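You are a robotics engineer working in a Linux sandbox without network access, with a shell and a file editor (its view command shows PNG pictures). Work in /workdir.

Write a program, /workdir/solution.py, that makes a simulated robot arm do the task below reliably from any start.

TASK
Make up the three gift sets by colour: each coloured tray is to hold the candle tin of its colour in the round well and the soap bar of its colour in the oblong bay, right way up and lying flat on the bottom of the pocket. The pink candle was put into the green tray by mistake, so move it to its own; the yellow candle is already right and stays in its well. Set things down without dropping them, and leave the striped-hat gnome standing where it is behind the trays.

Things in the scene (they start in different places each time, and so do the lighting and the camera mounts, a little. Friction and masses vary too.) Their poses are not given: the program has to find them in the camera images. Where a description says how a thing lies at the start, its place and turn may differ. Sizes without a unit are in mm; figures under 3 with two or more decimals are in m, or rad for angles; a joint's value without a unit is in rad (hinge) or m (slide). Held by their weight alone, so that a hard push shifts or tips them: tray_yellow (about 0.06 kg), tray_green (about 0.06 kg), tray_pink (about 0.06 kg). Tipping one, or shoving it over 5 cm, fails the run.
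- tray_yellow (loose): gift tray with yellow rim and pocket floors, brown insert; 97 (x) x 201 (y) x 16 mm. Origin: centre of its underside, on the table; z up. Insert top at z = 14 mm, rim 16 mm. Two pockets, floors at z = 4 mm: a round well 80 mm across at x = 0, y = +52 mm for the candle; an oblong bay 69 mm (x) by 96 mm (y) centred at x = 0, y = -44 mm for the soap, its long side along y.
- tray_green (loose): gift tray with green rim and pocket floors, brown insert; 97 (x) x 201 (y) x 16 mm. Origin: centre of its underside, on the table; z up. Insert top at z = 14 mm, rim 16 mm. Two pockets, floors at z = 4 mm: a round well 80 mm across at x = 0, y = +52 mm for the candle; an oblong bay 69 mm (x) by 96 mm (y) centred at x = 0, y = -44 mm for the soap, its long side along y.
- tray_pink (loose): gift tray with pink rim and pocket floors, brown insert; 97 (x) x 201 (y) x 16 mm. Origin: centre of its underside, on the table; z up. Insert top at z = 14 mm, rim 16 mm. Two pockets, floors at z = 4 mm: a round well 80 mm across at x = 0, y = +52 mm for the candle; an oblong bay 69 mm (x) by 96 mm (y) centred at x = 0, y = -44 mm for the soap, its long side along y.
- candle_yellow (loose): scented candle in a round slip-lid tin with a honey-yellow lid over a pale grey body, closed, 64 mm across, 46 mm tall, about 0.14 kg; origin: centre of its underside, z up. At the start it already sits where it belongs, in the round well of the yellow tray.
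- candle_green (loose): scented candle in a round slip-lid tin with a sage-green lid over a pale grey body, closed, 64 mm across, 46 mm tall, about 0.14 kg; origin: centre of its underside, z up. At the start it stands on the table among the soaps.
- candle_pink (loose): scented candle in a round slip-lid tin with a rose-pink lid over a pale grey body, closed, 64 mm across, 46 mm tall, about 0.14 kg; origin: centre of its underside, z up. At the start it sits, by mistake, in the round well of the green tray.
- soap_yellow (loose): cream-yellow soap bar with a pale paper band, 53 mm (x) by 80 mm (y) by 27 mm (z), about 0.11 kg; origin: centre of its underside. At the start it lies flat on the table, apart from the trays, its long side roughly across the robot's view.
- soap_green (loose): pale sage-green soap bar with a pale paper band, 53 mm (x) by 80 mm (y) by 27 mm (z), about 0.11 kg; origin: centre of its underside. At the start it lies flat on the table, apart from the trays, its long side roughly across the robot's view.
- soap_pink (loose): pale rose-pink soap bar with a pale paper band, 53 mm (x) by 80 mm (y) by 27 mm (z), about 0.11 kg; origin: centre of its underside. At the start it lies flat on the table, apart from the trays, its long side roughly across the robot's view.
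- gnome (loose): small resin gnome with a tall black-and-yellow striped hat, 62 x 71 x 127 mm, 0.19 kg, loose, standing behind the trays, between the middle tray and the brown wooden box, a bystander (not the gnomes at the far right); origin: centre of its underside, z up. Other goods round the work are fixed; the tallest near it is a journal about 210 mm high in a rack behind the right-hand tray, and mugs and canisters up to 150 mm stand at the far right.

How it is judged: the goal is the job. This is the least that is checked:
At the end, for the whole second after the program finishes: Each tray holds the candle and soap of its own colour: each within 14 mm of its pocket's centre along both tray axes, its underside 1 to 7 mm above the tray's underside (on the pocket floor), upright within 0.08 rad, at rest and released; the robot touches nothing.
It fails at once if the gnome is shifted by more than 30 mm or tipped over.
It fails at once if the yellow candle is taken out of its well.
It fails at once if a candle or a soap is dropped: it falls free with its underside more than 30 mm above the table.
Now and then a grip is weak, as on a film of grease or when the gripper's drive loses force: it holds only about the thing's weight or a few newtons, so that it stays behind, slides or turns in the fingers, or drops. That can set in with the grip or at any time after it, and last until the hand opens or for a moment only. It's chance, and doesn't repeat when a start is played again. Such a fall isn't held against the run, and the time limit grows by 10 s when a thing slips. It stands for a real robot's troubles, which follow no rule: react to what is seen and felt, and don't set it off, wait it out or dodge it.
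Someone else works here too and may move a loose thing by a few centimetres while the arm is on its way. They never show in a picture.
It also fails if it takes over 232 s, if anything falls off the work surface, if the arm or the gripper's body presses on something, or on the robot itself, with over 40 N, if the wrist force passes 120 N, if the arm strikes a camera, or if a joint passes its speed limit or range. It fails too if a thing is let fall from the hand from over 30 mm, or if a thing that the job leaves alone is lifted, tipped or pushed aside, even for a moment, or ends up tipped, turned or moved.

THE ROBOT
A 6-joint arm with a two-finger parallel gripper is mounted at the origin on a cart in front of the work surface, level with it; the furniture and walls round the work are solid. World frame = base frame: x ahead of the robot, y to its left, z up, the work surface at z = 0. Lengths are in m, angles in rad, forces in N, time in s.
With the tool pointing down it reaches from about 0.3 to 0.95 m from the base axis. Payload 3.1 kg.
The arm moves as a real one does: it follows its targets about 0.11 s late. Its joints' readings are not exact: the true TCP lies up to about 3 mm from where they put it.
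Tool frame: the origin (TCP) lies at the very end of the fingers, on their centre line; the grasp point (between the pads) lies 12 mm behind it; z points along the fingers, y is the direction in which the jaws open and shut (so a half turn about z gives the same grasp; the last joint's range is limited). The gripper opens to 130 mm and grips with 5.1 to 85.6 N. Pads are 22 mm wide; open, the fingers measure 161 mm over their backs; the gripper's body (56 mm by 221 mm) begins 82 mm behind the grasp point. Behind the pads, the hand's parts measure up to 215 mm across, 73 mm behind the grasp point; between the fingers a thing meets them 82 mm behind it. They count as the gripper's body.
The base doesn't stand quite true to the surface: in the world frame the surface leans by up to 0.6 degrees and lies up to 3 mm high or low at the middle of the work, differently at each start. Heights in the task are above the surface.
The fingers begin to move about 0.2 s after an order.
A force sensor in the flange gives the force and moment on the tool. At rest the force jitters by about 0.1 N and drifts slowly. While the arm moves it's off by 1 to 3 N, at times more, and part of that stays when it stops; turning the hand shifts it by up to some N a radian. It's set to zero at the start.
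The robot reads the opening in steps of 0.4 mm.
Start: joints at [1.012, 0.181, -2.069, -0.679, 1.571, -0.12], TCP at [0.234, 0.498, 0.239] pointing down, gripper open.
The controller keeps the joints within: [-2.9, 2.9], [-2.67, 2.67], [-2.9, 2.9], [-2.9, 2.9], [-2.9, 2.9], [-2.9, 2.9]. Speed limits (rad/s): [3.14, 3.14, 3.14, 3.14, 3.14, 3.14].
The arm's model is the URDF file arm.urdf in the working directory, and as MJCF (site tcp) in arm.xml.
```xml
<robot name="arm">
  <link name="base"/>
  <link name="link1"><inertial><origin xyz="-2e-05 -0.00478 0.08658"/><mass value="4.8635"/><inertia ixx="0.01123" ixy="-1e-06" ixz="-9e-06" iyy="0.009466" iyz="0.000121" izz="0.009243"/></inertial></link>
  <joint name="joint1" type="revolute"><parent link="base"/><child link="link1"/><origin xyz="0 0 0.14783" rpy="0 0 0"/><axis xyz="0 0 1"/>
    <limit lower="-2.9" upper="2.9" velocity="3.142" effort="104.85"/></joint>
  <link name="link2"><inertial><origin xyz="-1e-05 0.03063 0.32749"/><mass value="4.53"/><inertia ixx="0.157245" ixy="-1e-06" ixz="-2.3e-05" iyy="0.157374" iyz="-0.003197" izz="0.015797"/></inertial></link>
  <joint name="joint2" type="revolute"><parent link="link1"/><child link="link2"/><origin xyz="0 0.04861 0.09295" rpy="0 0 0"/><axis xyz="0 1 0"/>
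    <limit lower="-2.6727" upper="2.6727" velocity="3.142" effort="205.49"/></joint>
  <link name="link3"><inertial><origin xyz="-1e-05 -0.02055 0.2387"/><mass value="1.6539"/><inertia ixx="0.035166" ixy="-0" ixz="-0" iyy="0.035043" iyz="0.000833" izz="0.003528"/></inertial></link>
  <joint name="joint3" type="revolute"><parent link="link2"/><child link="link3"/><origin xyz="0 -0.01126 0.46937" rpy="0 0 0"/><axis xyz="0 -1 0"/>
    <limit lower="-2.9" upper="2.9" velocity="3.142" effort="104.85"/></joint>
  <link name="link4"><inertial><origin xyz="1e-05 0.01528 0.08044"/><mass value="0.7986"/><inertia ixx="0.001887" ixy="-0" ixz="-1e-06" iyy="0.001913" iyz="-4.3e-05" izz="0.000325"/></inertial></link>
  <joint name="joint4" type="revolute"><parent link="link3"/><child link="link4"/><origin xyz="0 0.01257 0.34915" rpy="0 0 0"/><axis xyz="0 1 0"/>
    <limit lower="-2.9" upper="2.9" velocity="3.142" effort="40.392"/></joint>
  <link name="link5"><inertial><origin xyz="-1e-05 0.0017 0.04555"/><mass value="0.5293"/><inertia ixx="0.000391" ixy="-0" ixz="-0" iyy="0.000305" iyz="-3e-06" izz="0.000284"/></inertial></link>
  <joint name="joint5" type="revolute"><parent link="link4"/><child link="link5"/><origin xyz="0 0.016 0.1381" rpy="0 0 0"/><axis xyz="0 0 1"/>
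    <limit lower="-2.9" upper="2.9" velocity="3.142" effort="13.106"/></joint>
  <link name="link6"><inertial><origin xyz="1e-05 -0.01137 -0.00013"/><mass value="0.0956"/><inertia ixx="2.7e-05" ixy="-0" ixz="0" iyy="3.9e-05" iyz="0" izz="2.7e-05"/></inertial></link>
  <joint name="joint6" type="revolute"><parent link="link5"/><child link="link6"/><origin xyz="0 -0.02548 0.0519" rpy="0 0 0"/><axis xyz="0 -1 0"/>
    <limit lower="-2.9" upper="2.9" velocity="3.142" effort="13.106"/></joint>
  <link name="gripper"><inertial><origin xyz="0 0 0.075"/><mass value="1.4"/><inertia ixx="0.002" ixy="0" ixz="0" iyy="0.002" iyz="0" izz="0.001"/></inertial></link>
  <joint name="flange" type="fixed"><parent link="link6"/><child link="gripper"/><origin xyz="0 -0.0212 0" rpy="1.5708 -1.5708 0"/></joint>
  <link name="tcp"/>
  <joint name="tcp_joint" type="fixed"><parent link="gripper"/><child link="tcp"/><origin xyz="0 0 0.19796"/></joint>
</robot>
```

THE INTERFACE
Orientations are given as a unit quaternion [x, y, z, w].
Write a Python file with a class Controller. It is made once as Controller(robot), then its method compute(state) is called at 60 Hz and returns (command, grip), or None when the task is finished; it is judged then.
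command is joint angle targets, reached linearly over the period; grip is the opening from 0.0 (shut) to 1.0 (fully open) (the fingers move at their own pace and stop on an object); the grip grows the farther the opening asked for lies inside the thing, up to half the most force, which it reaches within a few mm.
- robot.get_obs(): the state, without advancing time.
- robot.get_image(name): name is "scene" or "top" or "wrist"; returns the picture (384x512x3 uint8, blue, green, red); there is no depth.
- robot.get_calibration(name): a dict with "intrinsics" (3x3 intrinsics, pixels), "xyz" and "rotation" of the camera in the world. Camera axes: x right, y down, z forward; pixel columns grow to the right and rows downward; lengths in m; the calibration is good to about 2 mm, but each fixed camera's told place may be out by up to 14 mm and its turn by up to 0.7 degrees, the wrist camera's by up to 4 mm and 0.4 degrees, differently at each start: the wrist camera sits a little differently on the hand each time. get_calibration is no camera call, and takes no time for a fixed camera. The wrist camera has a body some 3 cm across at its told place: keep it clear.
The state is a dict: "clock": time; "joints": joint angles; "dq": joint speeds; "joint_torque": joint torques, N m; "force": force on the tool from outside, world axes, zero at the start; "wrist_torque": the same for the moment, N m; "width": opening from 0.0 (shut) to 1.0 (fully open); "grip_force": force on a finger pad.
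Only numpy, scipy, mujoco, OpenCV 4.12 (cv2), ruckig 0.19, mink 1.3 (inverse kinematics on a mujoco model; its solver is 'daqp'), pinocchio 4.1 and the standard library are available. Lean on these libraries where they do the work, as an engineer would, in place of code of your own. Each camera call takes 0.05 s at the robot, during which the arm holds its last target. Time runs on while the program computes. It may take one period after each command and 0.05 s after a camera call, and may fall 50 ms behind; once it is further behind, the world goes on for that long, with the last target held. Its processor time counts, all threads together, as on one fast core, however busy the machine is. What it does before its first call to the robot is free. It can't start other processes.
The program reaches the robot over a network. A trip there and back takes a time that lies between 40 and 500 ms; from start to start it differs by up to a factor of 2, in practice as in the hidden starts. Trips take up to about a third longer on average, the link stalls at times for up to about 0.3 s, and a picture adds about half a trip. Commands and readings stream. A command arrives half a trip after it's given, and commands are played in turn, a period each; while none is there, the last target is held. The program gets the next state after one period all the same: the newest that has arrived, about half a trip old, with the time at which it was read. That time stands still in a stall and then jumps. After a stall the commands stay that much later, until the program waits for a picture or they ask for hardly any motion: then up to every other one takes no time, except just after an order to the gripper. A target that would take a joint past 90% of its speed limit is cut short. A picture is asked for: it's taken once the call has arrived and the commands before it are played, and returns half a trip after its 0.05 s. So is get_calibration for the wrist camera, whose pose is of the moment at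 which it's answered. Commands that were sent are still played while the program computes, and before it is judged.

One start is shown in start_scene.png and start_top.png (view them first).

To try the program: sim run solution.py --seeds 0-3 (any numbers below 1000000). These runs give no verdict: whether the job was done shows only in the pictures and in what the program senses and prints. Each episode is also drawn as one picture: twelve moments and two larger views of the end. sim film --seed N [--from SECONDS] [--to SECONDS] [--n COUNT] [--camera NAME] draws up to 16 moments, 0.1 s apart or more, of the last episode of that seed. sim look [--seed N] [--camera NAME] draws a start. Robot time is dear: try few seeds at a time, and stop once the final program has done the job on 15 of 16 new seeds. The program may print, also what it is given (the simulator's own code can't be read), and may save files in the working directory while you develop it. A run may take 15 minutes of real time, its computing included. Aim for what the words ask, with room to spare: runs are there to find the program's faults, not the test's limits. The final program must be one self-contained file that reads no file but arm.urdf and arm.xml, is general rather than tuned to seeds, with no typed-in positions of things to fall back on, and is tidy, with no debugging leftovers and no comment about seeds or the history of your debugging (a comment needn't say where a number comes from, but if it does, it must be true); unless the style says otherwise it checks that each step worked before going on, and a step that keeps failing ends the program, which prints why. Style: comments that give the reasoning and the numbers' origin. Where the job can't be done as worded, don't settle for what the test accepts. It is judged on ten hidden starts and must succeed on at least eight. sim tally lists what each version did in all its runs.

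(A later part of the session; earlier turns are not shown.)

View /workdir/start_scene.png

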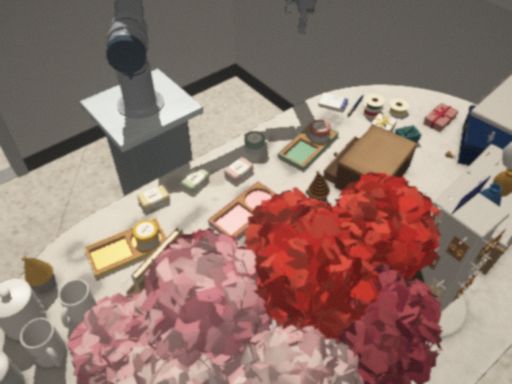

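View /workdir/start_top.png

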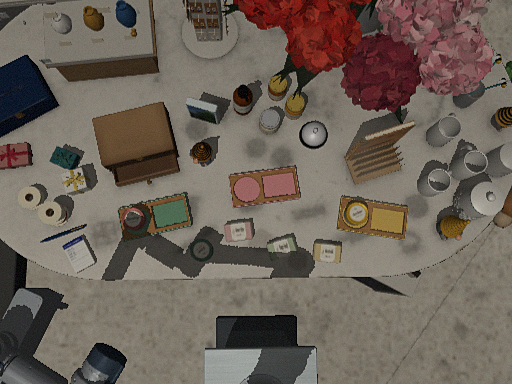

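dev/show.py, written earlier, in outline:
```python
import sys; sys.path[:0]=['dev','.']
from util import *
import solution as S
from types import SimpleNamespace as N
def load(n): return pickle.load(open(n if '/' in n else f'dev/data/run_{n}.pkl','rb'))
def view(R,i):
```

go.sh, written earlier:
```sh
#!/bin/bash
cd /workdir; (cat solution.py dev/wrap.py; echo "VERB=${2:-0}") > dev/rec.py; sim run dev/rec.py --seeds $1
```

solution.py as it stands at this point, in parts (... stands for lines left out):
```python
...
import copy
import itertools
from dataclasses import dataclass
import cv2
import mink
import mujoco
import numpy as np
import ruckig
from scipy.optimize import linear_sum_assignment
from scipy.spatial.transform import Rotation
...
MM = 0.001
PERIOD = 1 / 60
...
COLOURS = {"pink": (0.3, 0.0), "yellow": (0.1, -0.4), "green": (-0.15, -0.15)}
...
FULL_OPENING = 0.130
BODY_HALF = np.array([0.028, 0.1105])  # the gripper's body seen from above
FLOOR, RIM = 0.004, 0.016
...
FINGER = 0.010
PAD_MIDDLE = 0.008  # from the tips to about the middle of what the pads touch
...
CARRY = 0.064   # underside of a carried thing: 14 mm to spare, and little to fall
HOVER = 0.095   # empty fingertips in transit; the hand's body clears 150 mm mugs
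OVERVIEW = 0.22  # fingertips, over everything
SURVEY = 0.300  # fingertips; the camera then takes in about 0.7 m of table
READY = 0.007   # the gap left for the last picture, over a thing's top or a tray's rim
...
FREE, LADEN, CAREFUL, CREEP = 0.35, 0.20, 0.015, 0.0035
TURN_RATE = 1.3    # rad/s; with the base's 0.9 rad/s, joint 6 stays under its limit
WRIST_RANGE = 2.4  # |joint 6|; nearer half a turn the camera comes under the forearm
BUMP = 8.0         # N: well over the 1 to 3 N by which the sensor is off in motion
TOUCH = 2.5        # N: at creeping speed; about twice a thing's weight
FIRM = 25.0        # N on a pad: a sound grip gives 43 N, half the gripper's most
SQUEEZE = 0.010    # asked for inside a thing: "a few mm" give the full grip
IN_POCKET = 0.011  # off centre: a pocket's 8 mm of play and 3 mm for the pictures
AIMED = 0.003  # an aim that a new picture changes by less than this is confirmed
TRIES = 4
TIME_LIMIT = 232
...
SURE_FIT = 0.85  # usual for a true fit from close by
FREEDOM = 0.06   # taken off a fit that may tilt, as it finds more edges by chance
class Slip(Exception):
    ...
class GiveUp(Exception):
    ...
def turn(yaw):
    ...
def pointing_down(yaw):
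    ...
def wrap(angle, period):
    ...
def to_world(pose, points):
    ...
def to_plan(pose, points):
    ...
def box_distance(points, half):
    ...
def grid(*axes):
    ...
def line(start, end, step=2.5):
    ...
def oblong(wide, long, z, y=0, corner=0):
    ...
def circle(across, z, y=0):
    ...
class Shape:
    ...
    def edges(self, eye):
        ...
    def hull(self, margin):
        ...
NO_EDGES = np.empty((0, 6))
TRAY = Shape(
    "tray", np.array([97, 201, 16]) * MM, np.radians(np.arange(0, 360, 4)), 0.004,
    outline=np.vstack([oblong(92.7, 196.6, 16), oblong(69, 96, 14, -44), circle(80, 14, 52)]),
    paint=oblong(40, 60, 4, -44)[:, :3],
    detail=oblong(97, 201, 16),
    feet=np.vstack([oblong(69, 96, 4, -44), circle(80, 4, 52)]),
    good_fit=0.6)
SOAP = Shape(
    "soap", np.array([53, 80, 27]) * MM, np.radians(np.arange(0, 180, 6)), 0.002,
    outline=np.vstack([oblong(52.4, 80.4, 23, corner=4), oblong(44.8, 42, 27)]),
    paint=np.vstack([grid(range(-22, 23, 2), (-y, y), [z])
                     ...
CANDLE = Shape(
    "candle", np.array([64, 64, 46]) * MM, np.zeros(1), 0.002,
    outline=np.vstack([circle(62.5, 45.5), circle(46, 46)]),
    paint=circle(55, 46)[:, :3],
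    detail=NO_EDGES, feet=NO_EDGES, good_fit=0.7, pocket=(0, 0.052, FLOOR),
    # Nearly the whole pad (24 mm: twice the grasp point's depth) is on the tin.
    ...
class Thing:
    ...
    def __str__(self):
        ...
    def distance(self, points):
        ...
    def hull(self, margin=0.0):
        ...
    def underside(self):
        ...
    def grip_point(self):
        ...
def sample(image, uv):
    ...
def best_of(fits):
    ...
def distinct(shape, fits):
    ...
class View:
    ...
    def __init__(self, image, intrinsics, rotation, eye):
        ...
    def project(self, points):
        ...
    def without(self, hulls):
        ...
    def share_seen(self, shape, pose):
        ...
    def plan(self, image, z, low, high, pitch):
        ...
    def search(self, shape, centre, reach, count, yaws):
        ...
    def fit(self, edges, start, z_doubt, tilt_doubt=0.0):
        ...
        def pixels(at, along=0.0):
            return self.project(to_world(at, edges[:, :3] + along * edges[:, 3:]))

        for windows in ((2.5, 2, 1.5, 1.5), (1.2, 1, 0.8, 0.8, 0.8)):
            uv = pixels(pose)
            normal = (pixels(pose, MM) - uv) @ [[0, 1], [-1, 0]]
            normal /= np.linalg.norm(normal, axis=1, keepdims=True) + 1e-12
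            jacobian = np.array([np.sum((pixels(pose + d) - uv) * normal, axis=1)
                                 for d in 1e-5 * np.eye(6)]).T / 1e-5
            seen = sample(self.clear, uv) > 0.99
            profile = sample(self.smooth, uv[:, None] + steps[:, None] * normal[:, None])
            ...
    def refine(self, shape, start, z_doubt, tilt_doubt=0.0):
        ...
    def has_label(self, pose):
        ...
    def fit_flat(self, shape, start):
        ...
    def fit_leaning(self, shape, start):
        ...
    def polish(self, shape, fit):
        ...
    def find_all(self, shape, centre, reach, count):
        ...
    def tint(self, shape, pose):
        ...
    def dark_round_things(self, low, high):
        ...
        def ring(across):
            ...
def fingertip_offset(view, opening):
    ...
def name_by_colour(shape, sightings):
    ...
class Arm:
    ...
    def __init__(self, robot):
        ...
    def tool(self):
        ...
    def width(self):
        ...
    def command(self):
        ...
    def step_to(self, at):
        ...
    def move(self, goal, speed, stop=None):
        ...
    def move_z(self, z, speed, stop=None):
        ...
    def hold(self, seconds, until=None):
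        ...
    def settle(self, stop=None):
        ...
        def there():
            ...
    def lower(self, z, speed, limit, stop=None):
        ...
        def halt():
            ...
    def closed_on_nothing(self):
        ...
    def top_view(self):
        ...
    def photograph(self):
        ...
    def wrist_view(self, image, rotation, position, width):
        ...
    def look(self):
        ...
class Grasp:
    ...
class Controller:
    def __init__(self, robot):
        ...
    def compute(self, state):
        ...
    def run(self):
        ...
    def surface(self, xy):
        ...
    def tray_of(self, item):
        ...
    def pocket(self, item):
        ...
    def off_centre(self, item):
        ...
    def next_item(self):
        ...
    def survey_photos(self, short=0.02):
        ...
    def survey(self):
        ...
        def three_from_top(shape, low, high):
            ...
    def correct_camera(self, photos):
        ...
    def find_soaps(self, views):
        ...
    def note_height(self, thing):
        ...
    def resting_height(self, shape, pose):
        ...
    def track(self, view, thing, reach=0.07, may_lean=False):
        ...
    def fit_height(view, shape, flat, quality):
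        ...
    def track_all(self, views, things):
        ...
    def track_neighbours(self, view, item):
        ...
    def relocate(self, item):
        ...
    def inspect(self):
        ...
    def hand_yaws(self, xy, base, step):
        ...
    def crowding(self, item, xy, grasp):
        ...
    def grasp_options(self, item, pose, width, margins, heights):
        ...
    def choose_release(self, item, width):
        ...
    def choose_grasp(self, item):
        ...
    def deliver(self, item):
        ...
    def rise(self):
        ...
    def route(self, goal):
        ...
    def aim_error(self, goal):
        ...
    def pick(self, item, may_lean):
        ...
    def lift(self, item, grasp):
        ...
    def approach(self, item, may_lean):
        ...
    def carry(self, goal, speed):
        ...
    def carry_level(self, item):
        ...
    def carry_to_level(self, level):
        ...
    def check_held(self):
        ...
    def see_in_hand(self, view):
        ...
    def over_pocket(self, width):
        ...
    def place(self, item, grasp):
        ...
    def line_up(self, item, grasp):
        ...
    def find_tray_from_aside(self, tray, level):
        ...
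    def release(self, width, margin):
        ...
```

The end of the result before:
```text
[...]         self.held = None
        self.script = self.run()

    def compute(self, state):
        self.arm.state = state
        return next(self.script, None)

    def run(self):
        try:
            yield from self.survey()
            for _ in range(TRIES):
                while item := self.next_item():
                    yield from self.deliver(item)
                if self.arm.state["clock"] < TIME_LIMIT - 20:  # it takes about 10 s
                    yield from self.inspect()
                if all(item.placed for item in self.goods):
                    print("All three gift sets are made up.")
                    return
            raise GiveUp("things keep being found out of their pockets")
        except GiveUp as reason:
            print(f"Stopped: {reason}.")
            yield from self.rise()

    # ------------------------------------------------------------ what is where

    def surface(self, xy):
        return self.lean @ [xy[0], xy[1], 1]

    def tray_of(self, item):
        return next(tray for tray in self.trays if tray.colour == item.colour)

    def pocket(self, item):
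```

```bash
cd /workdir; sim run solution.py --seeds 100-107
```

```text
seed 100: ran (126.77 s, 7.54 s of it while the program computed)
  peaks (forces smoothed over 0.04 s; joint_speed as a share of its limit): {'wrist_N': 20.19, 'joint_speed': 0.46}
  printed:
    All three gift sets are made up.
seed 101: ran (129.12 s, 8.58 s of it while the program computed)
  peaks (forces smoothed over 0.04 s; joint_speed as a share of its limit): {'wrist_N': 21.2, 'joint_speed': 0.5}
  printed:
    All three gift sets are made up.
seed 102: ran (176.9 s, 9.93 s of it while the program computed)
  peaks (forces smoothed over 0.04 s; joint_speed as a share of its limit): {'wrist_N': 24.36, 'joint_speed': 0.46}; upsets: ['soap_yellow was moved 26 mm at 11.3 s']
  printed:
    The fingertips weren't made out; going by the camera's told place.
    21 s, pink candle: it slipped out of the fingers.
    65 s, green candle: the grip went weak, 24 N.
    All three gift sets are made up.
seed 103: ran (126.78 s, 8.24 s of it while the program computed)
  peaks (forces smoothed over 0.04 s; joint_speed as a share of its limit): {'wrist_N': 18.04, 'joint_speed': 0.4}; upsets: ['soap_yellow was moved 18 mm at 52.5 s']
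  printed:
    All three gift sets are made up.
seed 104: ran (125.72 s, 8.75 s of it while the program computed)
  peaks (forces smoothed over 0.04 s; joint_speed as a share of its limit): {'wrist_N': 25.18, 'joint_speed': 0.43}
  printed:
    70 s, pink soap: it slipped out of the fingers.
    97 s, pink soap: it is not seen lying in its pocket.
    113 s, pink soap: it slipped out of the fingers.
    120 s, pink soap: it is not where it was.
    Stopped: 4 tries at moving the pink soap failed.
seed 105: ran (136.37 s, 9.05 s of it while the program computed)
  peaks (forces smoothed over 0.04 s; joint_speed as a share of its limit): {'wrist_N': 25.64, 'joint_speed': 0.46}; upsets: ['soap_yellow was moved 29 mm at 32.6 s']
  printed:
    39 s, green candle: the fingers came down on something.
    All three gift sets are made up.
seed 106: ran (142.41 s, 8.93 s of it while the program computed)
  peaks (forces smoothed over 0.04 s; joint_speed as a share of its limit): {'wrist_N': 24.65, 'joint_speed': 0.48}
  printed:
    19 s, pink candle: it slipped out of the fingers.
    All three gift sets are made up.
seed 107: ran (151.99 s, 8.76 s of it while the program computed)
  peaks (forces smoothed over 0.04 s; joint_speed as a share of its limit): {'wrist_N': 25.65, 'joint_speed': 0.43}
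  printed:
    113 s, green soap: it slipped out of the fingers.
    All three gift sets are made up.
seed 100 drawn, picture: /workdir/pics/film_21_100.png
seed 101 drawn, picture: /workdir/pics/film_21_101.png
seed 102 drawn, picture: /workdir/pics/film_21_102.png
seed 103 drawn, picture: /workdir/pics/film_21_103.png
seed 104 drawn, picture: /workdir/pics/film_21_104.png
seed 105 drawn, picture: /workdir/pics/film_21_105.png
seed 106 drawn, picture: /workdir/pics/film_21_106.png
seed 107 drawn, picture: /workdir/pics/film_21_107.png
8 run
```

```bash
cd /workdir; sim film --seed 104 --from 66 --to 125 --n 16 --camera wrist; sim film --seed 104 --from 68 --to 71 --n 12 --camera wrist; sim film --seed 105 --from 32 --to 43 --n 12 --camera wrist; sim look --seed 102 --camera wrist
```

View /workdir/pics/film_21_104.png

```text
picture: /workdir/pics/part_0_104.png
picture: /workdir/pics/part_1_104.png
picture: /workdir/pics/part_2_105.png
picture: /workdir/pics/look_75.png
```

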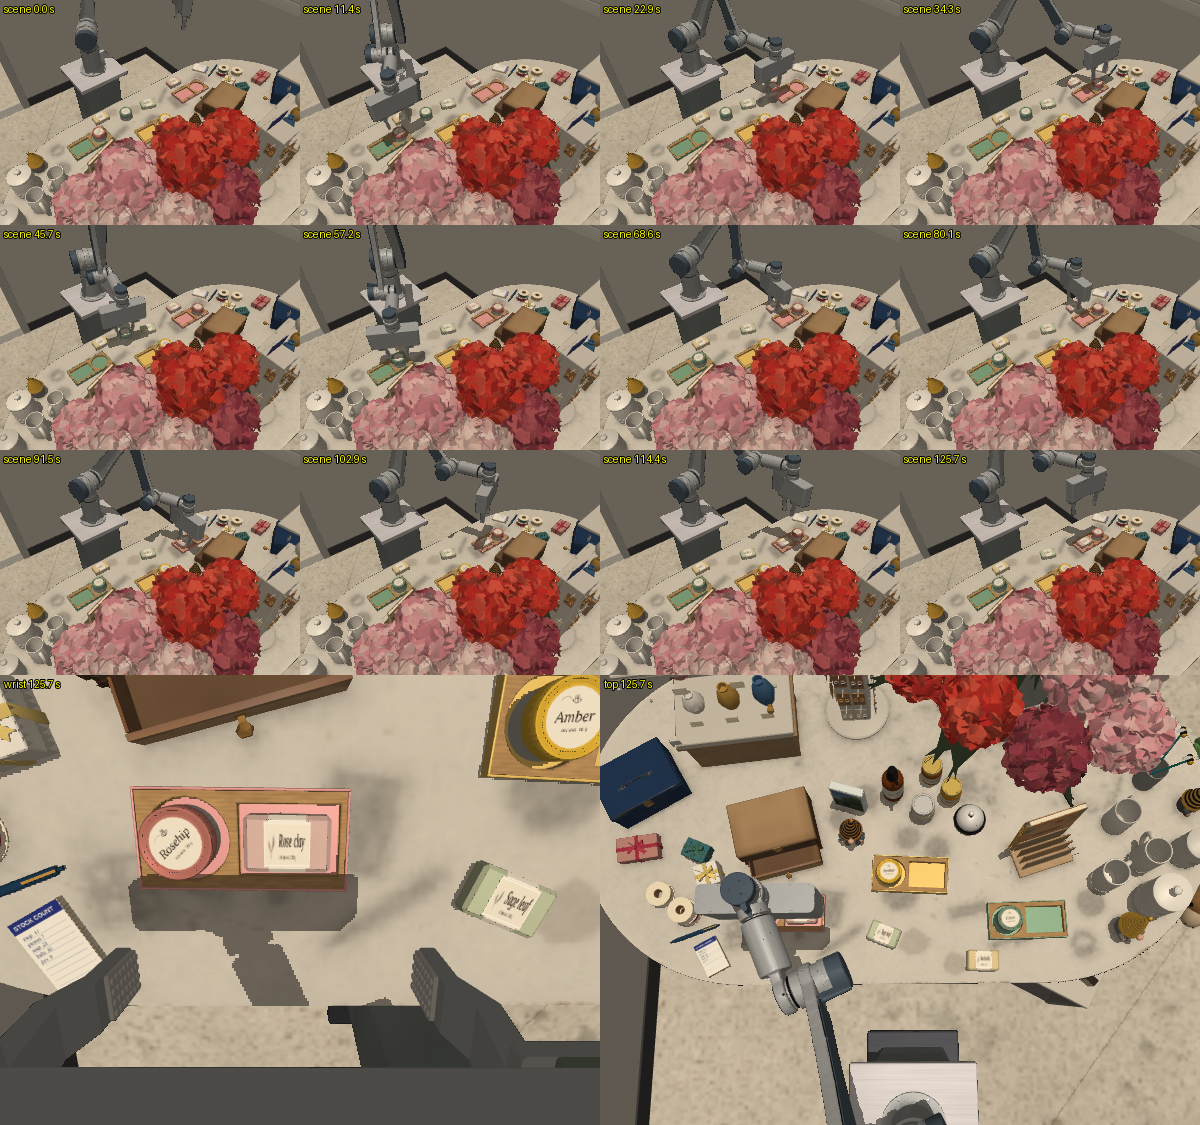

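View /workdir/pics/part_0_104.png

View /workdir/pics/part_2_105.png

View /workdir/pics/look_75.png

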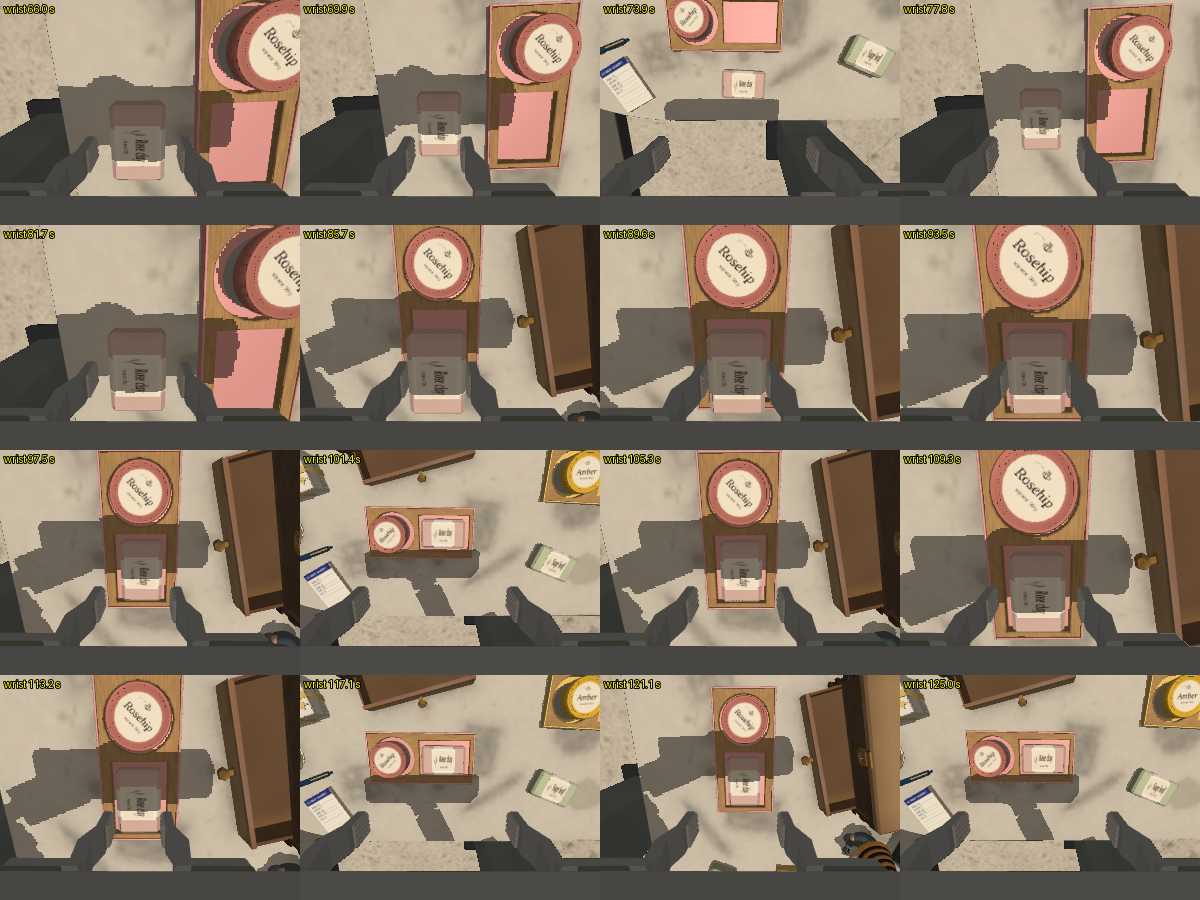

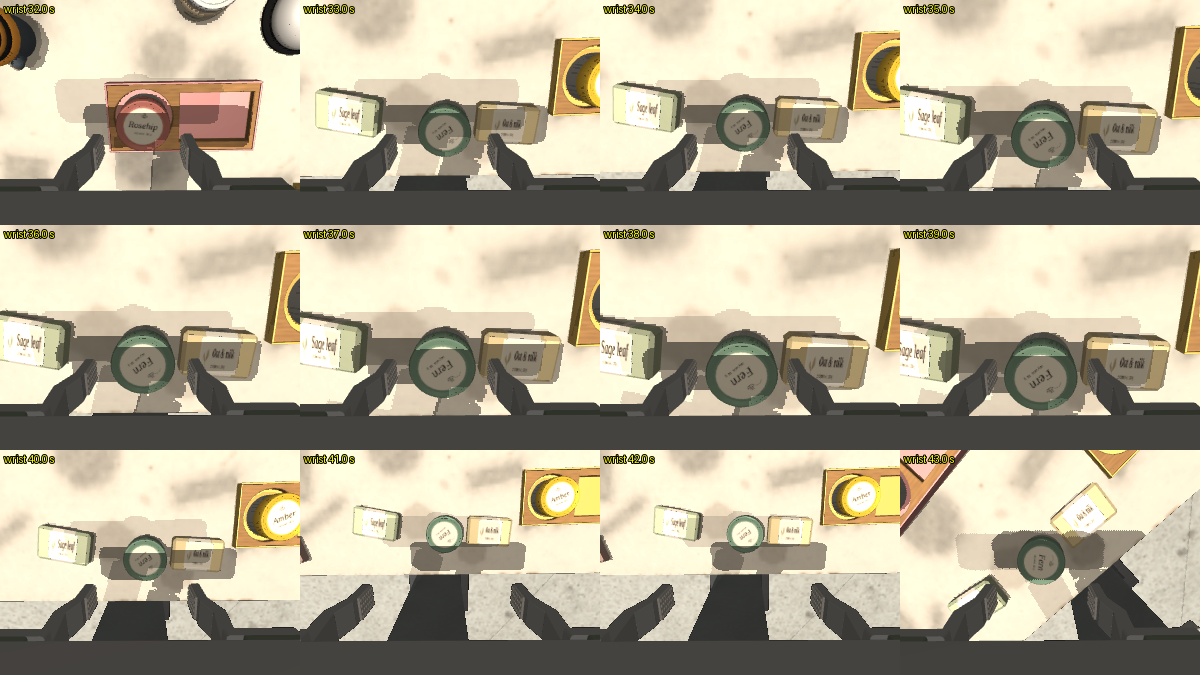

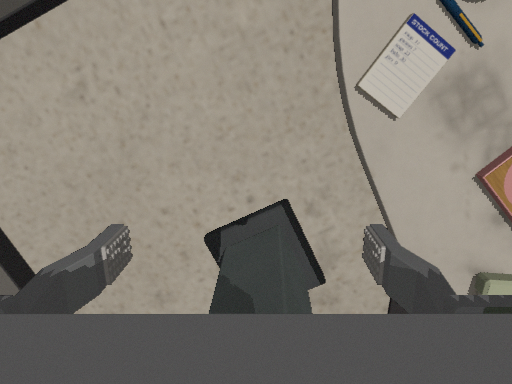

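```bash
cd /workdir; dev/go.sh 102,104,105 | grep -v "tray \[\|candle \[\|soap \[\|final"
```

```text
seed 102: ran (145.7 s, 8.64 s of it while the program computed)
  peaks (forces smoothed over 0.04 s; joint_speed as a share of its limit): {'wrist_N': 24.57, 'joint_speed': 0.46}; upsets: ['soap_yellow was moved 26 mm at 11.3 s']
  printed:
    The fingertips weren't made out; going by the camera's told place.
    [8.7] cam [  86.2   11.1 -177.4] [0. 0. 0.]
    [8.7] lean [  6.4   7.5 -10.9] by [[701.2 162.8]
     [881.2  46.8]]
    [19.3] picked pink candle yaw -0 w 62.2 m 11 h 24.0 crowd 0.0
    [32.2] lower v0.0035 reached=False above goal 8.3
    [38.3]   track yellow soap True q=0.86 seen=0.58 [-25.1   6.5   1.1  -0.   -0.   -0. ] dz=0.4
    [45.1] picked green candle yaw -30 w 62.9 m 11 h 24.0 crowd 0.0
    [56.1] lower v0.0035 reached=False above goal 7.9
    [68.5] picked pink soap yaw 82 w 52.3 m 11 h 14.0 crowd 0.0
    [72.1]   inhand True q=0.75 [-0.8  1.2 -5.6  0.2 -2.2  0.2]
    [74.6]   track green soap False q=0.64 seen=0.81 [0. 0. 0. 0. 0. 0.] dz=-2.0
    [80.6] lower v0.0035 reached=False above goal 6.4
    [83.4]   track pink soap True q=0.74 seen=1.00 [ 1.2 -0.4 -0.4  0.4  2.2 -0.2] dz=-0.1
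    [92.4] picked yellow soap yaw 83 w 52.3 m 11 h 14.0 crowd 0.0
    [103.9] lower v0.0035 reached=False above goal 9.0
    [116.0] picked green soap yaw 61 w 52.3 m 11 h 14.0 crowd 0.0
    [121.2]   track green candle True q=0.90 seen=0.95 [-2.   6.1 -0.3 -0.   0.   0. ] dz=0.6
    [121.2]   track green tray True q=0.61 seen=0.77 [-1.8  6.3  0.3  0.1  0.   0. ] dz=-0.1
    [123.8]   inhand False q=0.72 [0. 0. 0. 0. 0. 0.]
    [132.3] lower v0.0035 reached=False above goal 9.1
    All three gift sets are made up.
    dev/data/run_21885568.pkl
seed 104: ran (141.89 s, 9.33 s of it while the program computed)
  peaks (forces smoothed over 0.04 s; joint_speed as a share of its limit): {'wrist_N': 25.97, 'joint_speed': 0.46}
  printed:
    [8.7] cam [  86.2   10.9 -177.4] [0.3 0.8 1. ]
    [8.7] lean [ 6.   5.  -6.3] by [[733.3 154.9]
     [817.3 178.9]]
    [19.7] picked pink candle yaw 0 w 62.6 m 11 h 24.0 crowd 0.0
    [32.9] lower v0.0035 reached=False above goal 8.3
    [45.8] picked green candle yaw -15 w 62.9 m 11 h 24.0 crowd 0.0
    [56.9] lower v0.0035 reached=False above goal 8.5
    [69.5] picked pink soap yaw 87 w 52.3 m 11 h 14.0 crowd 0.0
    [80.7] lower v0.0035 reached=False above goal 6.7
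    [92.6] picked yellow soap yaw 89 w 52.3 m 11 h 14.0 crowd 0.0
    [104.6] lower v0.0035 reached=False above goal 7.1
    [115.5] picked green soap yaw 68 w 52.3 m 11 h 14.0 crowd 0.0
    [128.0] lower v0.0035 reached=False above goal 7.4
    All three gift sets are made up.
    dev/data/run_21883406.pkl
seed 105: ran (135.41 s, 8.36 s of it while the program computed)
  peaks (forces smoothed over 0.04 s; joint_speed as a share of its limit): {'wrist_N': 26.04, 'joint_speed': 0.46}; upsets: ['soap_yellow was moved 29 mm at 32.4 s']
  printed:
    [7.4] cam [  86.2   10.9 -177.4] [-2.3 -3.4  1. ]
    [7.4] lean [-3.5 -3.1  1.7] by [[752.1 182.5]
     [872.1  38.5]]
    [17.7] picked pink candle yaw 0 w 62.2 m 11 h 24.0 crowd 0.0
    [28.9] lower v0.0035 reached=False above goal 7.8
    [38.5] lower v0.015 reached=False above goal 4.6
    38 s, green candle: the fingers came down on something.
    [41.1]   track yellow soap True q=0.87 seen=1.00 [23.3 19.9 -0.6  1.   0.  -0. ] dz=-1.1
    [49.5] picked green candle yaw -60 w 62.6 m 11 h 24.0 crowd 0.0
    [60.8] lower v0.0035 reached=False above goal 8.0
    [71.4] picked pink soap yaw 104 w 52.3 m 11 h 14.0 crowd 0.0
    [82.6] lower v0.0035 reached=False above goal 8.2
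    [92.3] picked yellow soap yaw 87 w 52.3 m 11 h 14.0 crowd 0.0
    [102.5] lower v0.0035 reached=False above goal 7.8
    [112.9] picked green soap yaw 80 w 52.3 m 11 h 14.0 crowd 0.0
    [123.3] lower v0.0035 reached=False above goal 7.6
    All three gift sets are made up.
    dev/data/run_21882623.pkl
seed 102 drawn, picture: /workdir/pics/film_24_102.png
seed 104 drawn, picture: /workdir/pics/film_24_104.png
seed 105 drawn, picture: /workdir/pics/film_24_105.png
3 run
```

```bash
cd /workdir; python dev/show.py 21885568 0 9; python - <<'E'
import sys; sys.path.insert(0,'dev')
from show import *
R=load('21885568'); out=[]
for i in range(3):
    out.append(cv2.resize(np.clip(R['photos'][i][1][0][200:290,60:440]*1.5,0,255).astype(np.uint8),None,fx=4,fy=4,interpolation=cv2.INTER_CUBIC))
cv2.imwrite('m2.png',np.vstack(out))
E
python dev/show.py 21885568 70 135; cp m.png m3.png; python - <<'E'
import sys; sys.path.insert(0,'dev')
from show import *
R=load('21885568'); out=[]
for i in range(3):
    out.append(cv2.resize(np.clip(R['photos'][i][1][0][200:290,60:440]*1.5,0,255).astype(np.uint8),None,fx=4,fy=4,interpolation=cv2.INTER_CUBIC))
cv2.imwrite('m2.png',np.vstack(out))
E
```

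View /workdir/m3.png

View /workdir/m2.png

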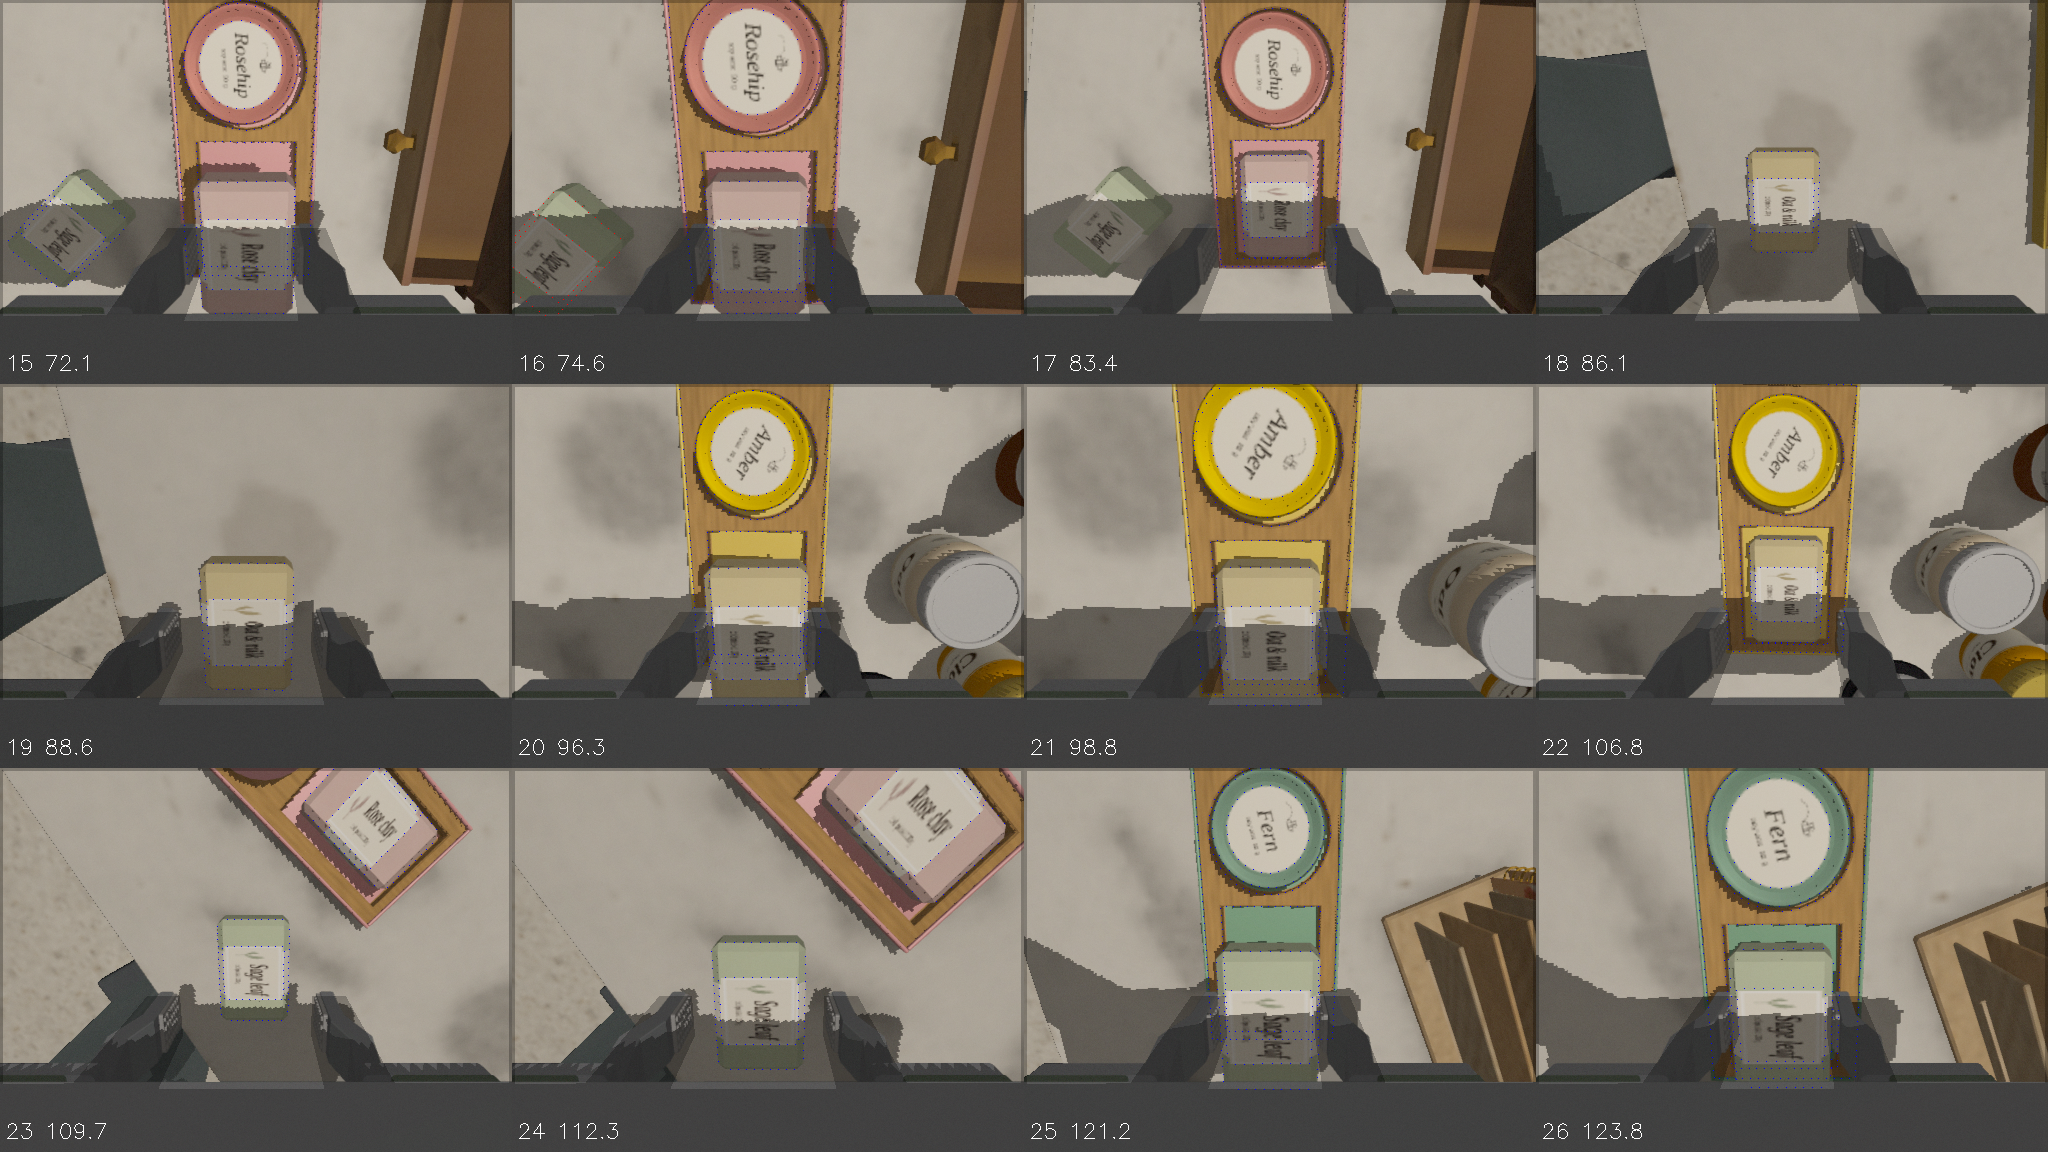

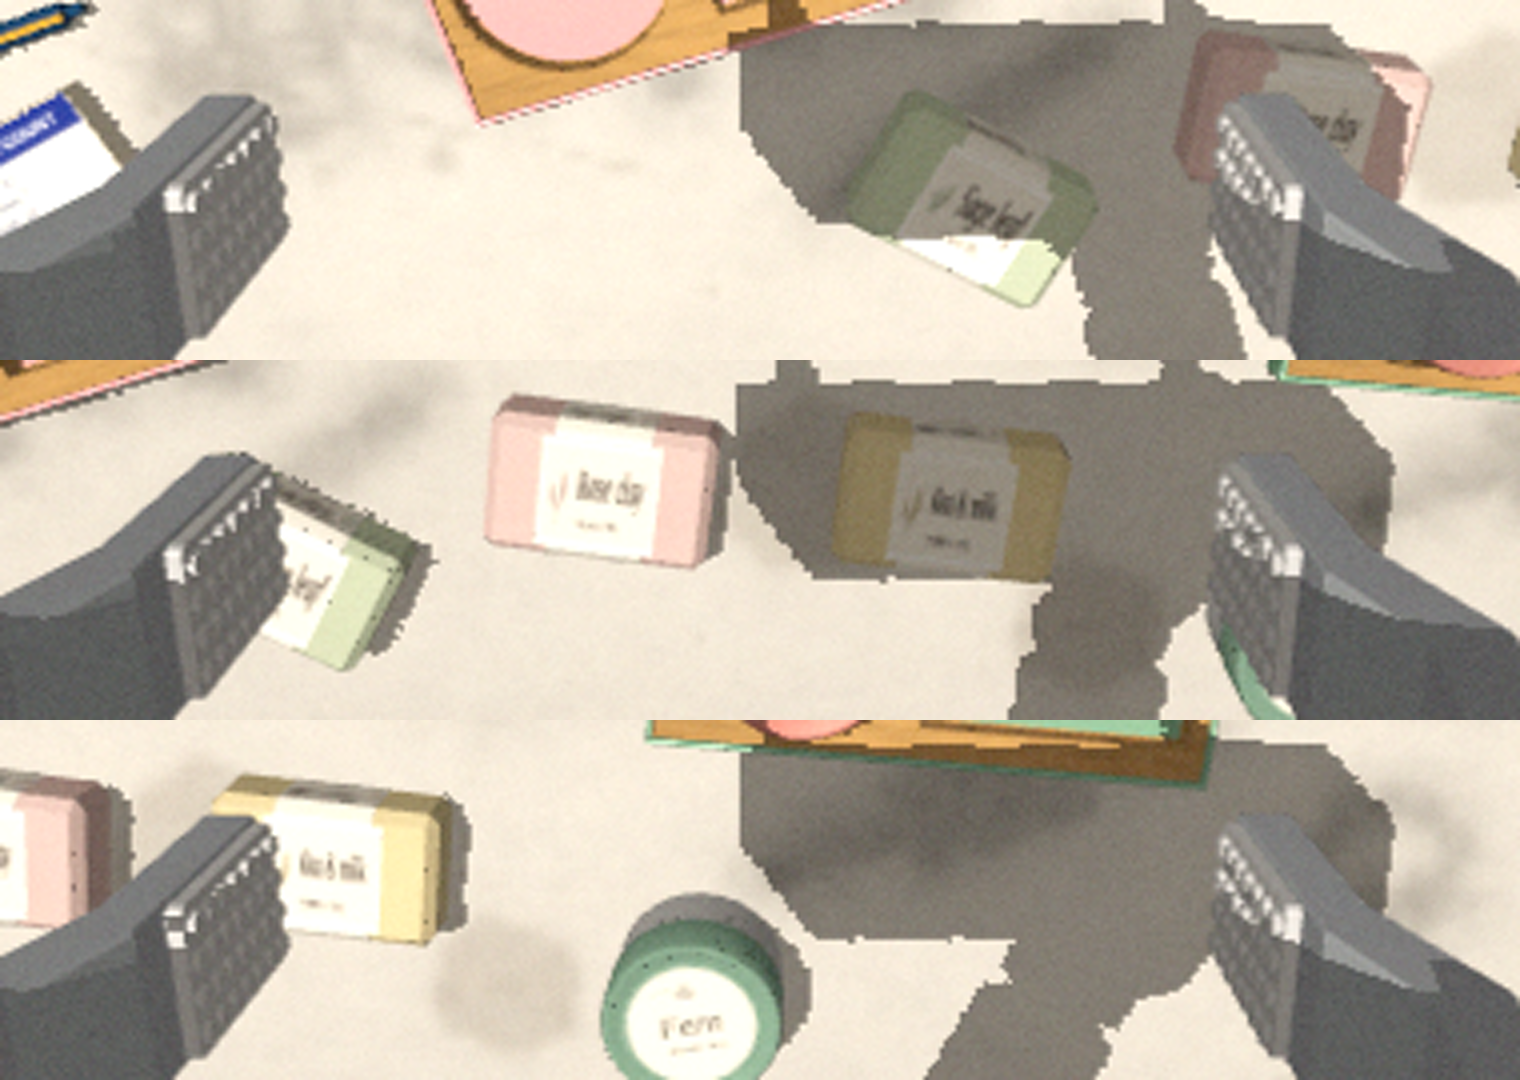

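```bash
cd /workdir; cat > dev/t_e.py <<'E'
import sys,collections,importlib.util; sys.path.insert(0,'dev')
import show
from show import *
src=open('solution.py').read()
def variant(thr,along):
    s=src.replace("0.04 ** 4",f"{thr} ** 4")
    if along: s=s.replace("profile = sample(self.smooth, uv[:, None] + steps[:, None] * normal[:, None])",f"profile = sum(sample(self.smooth, (uv+k*normal@[[0,1],[-1,0]])[:, None] + steps[:, None] * normal[:, None]) for k in (-{along},0,{along}))")
    open(f'dev/v_{thr}_{along}.py'.replace('0.0','').replace('.5','5'),'w').write(s); return importlib.import_module(f'v_{thr}_{along}'.replace('0.0','').replace('.5','5'))
thr,along=float(sys.argv[1]),int(sys.argv[2]); S=variant(thr,along); show.S=S; SH=dict(tray=S.TRAY,soap=S.SOAP,candle=S.CANDLE)
st=collections.defaultdict(list); fing=[]
for n in "21885568 21883406 21882623 21667772 21619297 21787570".split():
    R=load(n); last={}
    for i in range(3):
        t,ph,K,cr,cp=R['photos'][i]; v=S.View(ph[0],K,cr,cp); back=ph[3]*500+10
        e=np.vstack([e for s in(1,-1) for e in(S.line((11,s*(back-6.5),0),(11,s*(back-.5),0),.7),S.line((11,s*back,-1),(11,s*back,-21),1.5))])
        f=sorted([v.fit(e,np.r_[a*1e-3,0,0,0],.005) for a in S.grid(*[(-3,0,3)]*3)],key=lambda f:-f[1])
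        o=[q for p,q in f if np.abs(p[:3]-f[0][0][:3]).max()>.001]
        fing.append(f"{(f[0][0][:3]*1e3).round(1)} {f[0][1]:.2f}/{max(o,default=0):.2f}")
    for k,nm,c,pose,ok,q,sn in R['fits']:
        last[nm,c]=pose
        if R['photos'][k][1][2][2]>.25 or not ok or nm=='candle' and c=='yellow': continue
        v=view(R,k); sh=SH[nm]
        if nm=='tray': v=v.without(S.to_world(p,SH[a].hull(.002)) for (a,b),p in last.items() if a!='tray' and np.linalg.norm(p[:2]-pose[:2])<.1)
        p,qq=v.refine(sh,v.fit_flat(sh,pose)[0],.002)
        ys=sh.yaws[np.abs(S.wrap(sh.yaws-pose[3],2*np.pi))<.6] if nm=='tray' else sh.yaws
        fs=[v.refine(sh,v.fit_flat(sh,s)[0],.002) for s in v.search(sh,pose[:3],.07,3,ys)]
        bad=max([q for p2,q in fs if all(np.linalg.norm(p2[:2]-o[:2])>(.006 if o is pose else .04) for (a,b),o in last.items() if a==nm)],default=0)
        st[nm,'hand' if sn<0 else 'near'].append((qq,bad))
print('==',thr,along)
for k,a in sorted(st.items()):
    a=np.array(a); print(k,len(a),'true',np.sort(a[:,0])[:4].round(2),np.median(a[:,0]).round(2),'false',np.sort(a[:,1])[-4:].round(2),'gap',np.sort(a[:,0]-a[:,1])[:3].round(2))
for i in range(0,len(fing),3): print(' | '.join(fing[i:i+3]))
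E
for a in "0.04 0" "0.025 0" "0.025 2" "0.015 2"; do python -W ignore dev/t_e.py $a > "dev/e_$a.txt" & done; wait; cat dev/e_*.txt
```

```text
== 0.015 2
('candle', 'hand') 24 true [0.85 0.86 0.86 0.87] 0.89 false [0.48 0.49 0.49 0.5 ] gap [0.37 0.39 0.41]
('candle', 'near') 61 true [0.79 0.84 0.84 0.84] 0.92 false [0.4  0.41 0.41 0.45] gap [0.47 0.48 0.48]
('soap', 'hand') 36 true [0.72 0.74 0.8  0.82] 0.9 false [0.67 0.68 0.68 0.68] gap [0.16 0.17 0.18]
('soap', 'near') 76 true [0.79 0.81 0.82 0.84] 0.91 false [0.71 0.73 0.76 0.82] gap [0.15 0.16 0.17]
('tray', 'near') 105 true [0.8  0.8  0.82 0.82] 0.9 false [0.86 0.86 0.87 0.89] gap [0.01 0.03 0.04]
[ 3.1 -0.2  3.1] 0.98/0.90 | [ 2.9 -0.1  3.8] 0.98/0.90 | [ 2.9 -0.2  3.2] 0.99/0.90
[-0.3 -0.8 -1.2] 1.00/0.98 | [-0.3 -0.7 -1.1] 1.00/0.92 | [-0.3 -0.7 -1.1] 1.00/0.93
[ 2.3  3.4 -1.1] 1.00/0.93 | [ 2.4  3.3 -0.8] 0.96/0.93 | [ 2.3  3.4 -1. ] 1.00/0.99
[ 1.4  1.1 -3.6] 1.00/0.96 | [ 1.4  1.1 -3.6] 1.00/0.95 | [ 1.4  1.2 -3.5] 1.00/0.96
[2.2 0.1 2.7] 1.00/0.83 | [ 2.2 -0.   2.3] 0.98/0.94 | [2.2 0.  2.7] 1.00/0.93
[-0.7 -2.6  1.1] 1.00/0.91 | [-0.7 -2.7  1.1] 1.00/0.93 | [-0.7 -2.7  1.2] 1.00/0.94
== 0.025 0
('candle', 'hand') 24 true [0.85 0.85 0.85 0.85] 0.88 false [0.44 0.45 0.45 0.48] gap [0.42 0.43 0.44]
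('candle', 'near') 61 true [0.78 0.81 0.82 0.82] 0.9 false [0.37 0.38 0.38 0.4 ] gap [0.47 0.51 0.52]
('soap', 'hand') 36 true [0.68 0.68 0.76 0.79] 0.88 false [0.61 0.62 0.66 0.68] gap [0.13 0.15 0.18]
('soap', 'near') 76 true [0.75 0.76 0.77 0.8 ] 0.88 false [0.67 0.7  0.73 0.8 ] gap [0.15 0.16 0.17]
('tray', 'near') 105 true [0.79 0.8  0.82 0.82] 0.91 false [0.84 0.84 0.84 0.86] gap [0.02 0.04 0.05]
[ 3.2 -0.1  3.1] 0.96/0.88 | [ 3.  -0.1  3.7] 0.94/0.90 | [ 2.9 -0.2  3.4] 0.97/0.89
[-0.2 -0.7 -1.2] 1.00/0.91 | [-0.3 -0.8 -1. ] 1.00/0.92 | [-0.3 -0.7 -1. ] 1.00/0.88
[ 2.3  3.4 -1.1] 1.00/0.91 | [ 2.3  3.4 -0.9] 0.99/0.84 | [ 2.3  3.4 -1.1] 1.00/0.92
[ 1.4  1.1 -3.6] 1.00/0.95 | [ 1.4  1.1 -3.5] 1.00/0.97 | [ 1.4  1.2 -3.5] 1.00/0.97
[2.2 0.1 2.6] 1.00/0.85 | [-1.7  2.7  9.5] 0.97/0.95 | [2.2 0.  2.6] 1.00/0.93
[-0.8 -2.7  1.2] 1.00/0.91 | [-0.7 -2.7  1.2] 1.00/0.90 | [-0.7 -2.7  1.2] 1.00/0.92
== 0.025 2
('candle', 'hand') 24 true [0.84 0.84 0.86 0.86] 0.89 false [0.42 0.43 0.44 0.45] gap [0.43 0.44 0.44]
('candle', 'near') 61 true [0.78 0.82 0.82 0.84] 0.91 false [0.37 0.37 0.39 0.41] gap [0.48 0.5  0.52]
('soap', 'hand') 36 true [0.67 0.69 0.76 0.78] 0.88 false [0.62 0.63 0.65 0.66] gap [0.16 0.17 0.19]
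('soap', 'near') 76 true [0.76 0.77 0.78 0.79] 0.89 false [0.66 0.7  0.74 0.81] gap [0.16 0.16 0.19]
('tray', 'near') 105 true [0.79 0.8  0.81 0.82] 0.9 false [0.84 0.84 0.85 0.85] gap [0.02 0.04 0.06]
[ 3.2 -0.2  3.1] 0.96/0.89 | [ 3.  -0.2  3.6] 0.93/0.87 | [ 3.  -0.2  3.2] 0.97/0.90
[-0.3 -0.8 -1.2] 1.00/0.96 | [-0.3 -0.8 -1.1] 1.00/0.92 | [-0.3 -0.7 -1.1] 1.00/0.92
[ 2.3  3.4 -1.1] 1.00/0.94 | [-1.7 -0.4  6.8] 0.98/0.98 | [ 2.3  3.4 -1.1] 1.00/0.98
[ 1.4  1.1 -3.6] 1.00/0.94 | [ 1.4  1.1 -3.6] 1.00/0.97 | [ 1.4  1.1 -3.5] 1.00/0.94
[2.2 0.1 2.7] 1.00/0.93 | [ 2.2 -0.   2.3] 0.98/0.95 | [2.2 0.  2.7] 1.00/0.90
[-0.7 -2.6  1.1] 1.00/0.88 | [-0.7 -2.6  1.1] 1.00/0.93 | [-0.7 -2.7  1.1] 1.00/0.94
== 0.04 0
('candle', 'hand') 24 true [0.83 0.84 0.84 0.85] 0.87 false [0.38 0.39 0.39 0.39] gap [0.45 0.46 0.47]
('candle', 'near') 61 true [0.77 0.79 0.81 0.81] 0.9 false [0.36 0.36 0.37 0.38] gap [0.48 0.51 0.54]
('soap', 'hand') 36 true [0.6  0.61 0.66 0.72] 0.83 false [0.57 0.58 0.59 0.62] gap [0.13 0.14 0.19]
('soap', 'near') 76 true [0.68 0.7  0.72 0.72] 0.84 false [0.62 0.67 0.7  0.76] gap [0.16 0.16 0.17]
('tray', 'near') 105 true [0.77 0.78 0.8  0.8 ] 0.9 false [0.82 0.82 0.83 0.83] gap [0.04 0.07 0.08]
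[ 3.2 -0.2  3. ] 0.93/0.87 | [-4.7 -2.1  5.3] 0.85/0.85 | [ 2.9 -0.2  3.3] 0.90/0.84
[-0.3 -0.8 -1. ] 1.00/0.88 | [-0.3 -0.7 -1. ] 1.00/0.86 | [-0.3 -0.7 -1.1] 1.00/0.86
[ 2.3  3.4 -0.9] 1.00/0.91 | [ 2.4  3.3 -1.1] 0.99/0.97 | [ 2.3  3.4 -0.9] 1.00/0.92
[ 1.4  1.1 -3.6] 1.00/0.92 | [ 1.4  1.1 -3.6] 1.00/0.96 | [ 1.4  1.2 -3.5] 1.00/0.93
[2.2 0.  2.6] 1.00/0.87 | [ 2.3 -0.   2.3] 0.98/0.95 | [2.2 0.  2.6] 1.00/0.90
[-0.8 -2.7  1.2] 1.00/0.87 | [-0.8 -2.7  1.2] 1.00/0.89 | [-0.7 -2.7  1.3] 1.00/0.90
```

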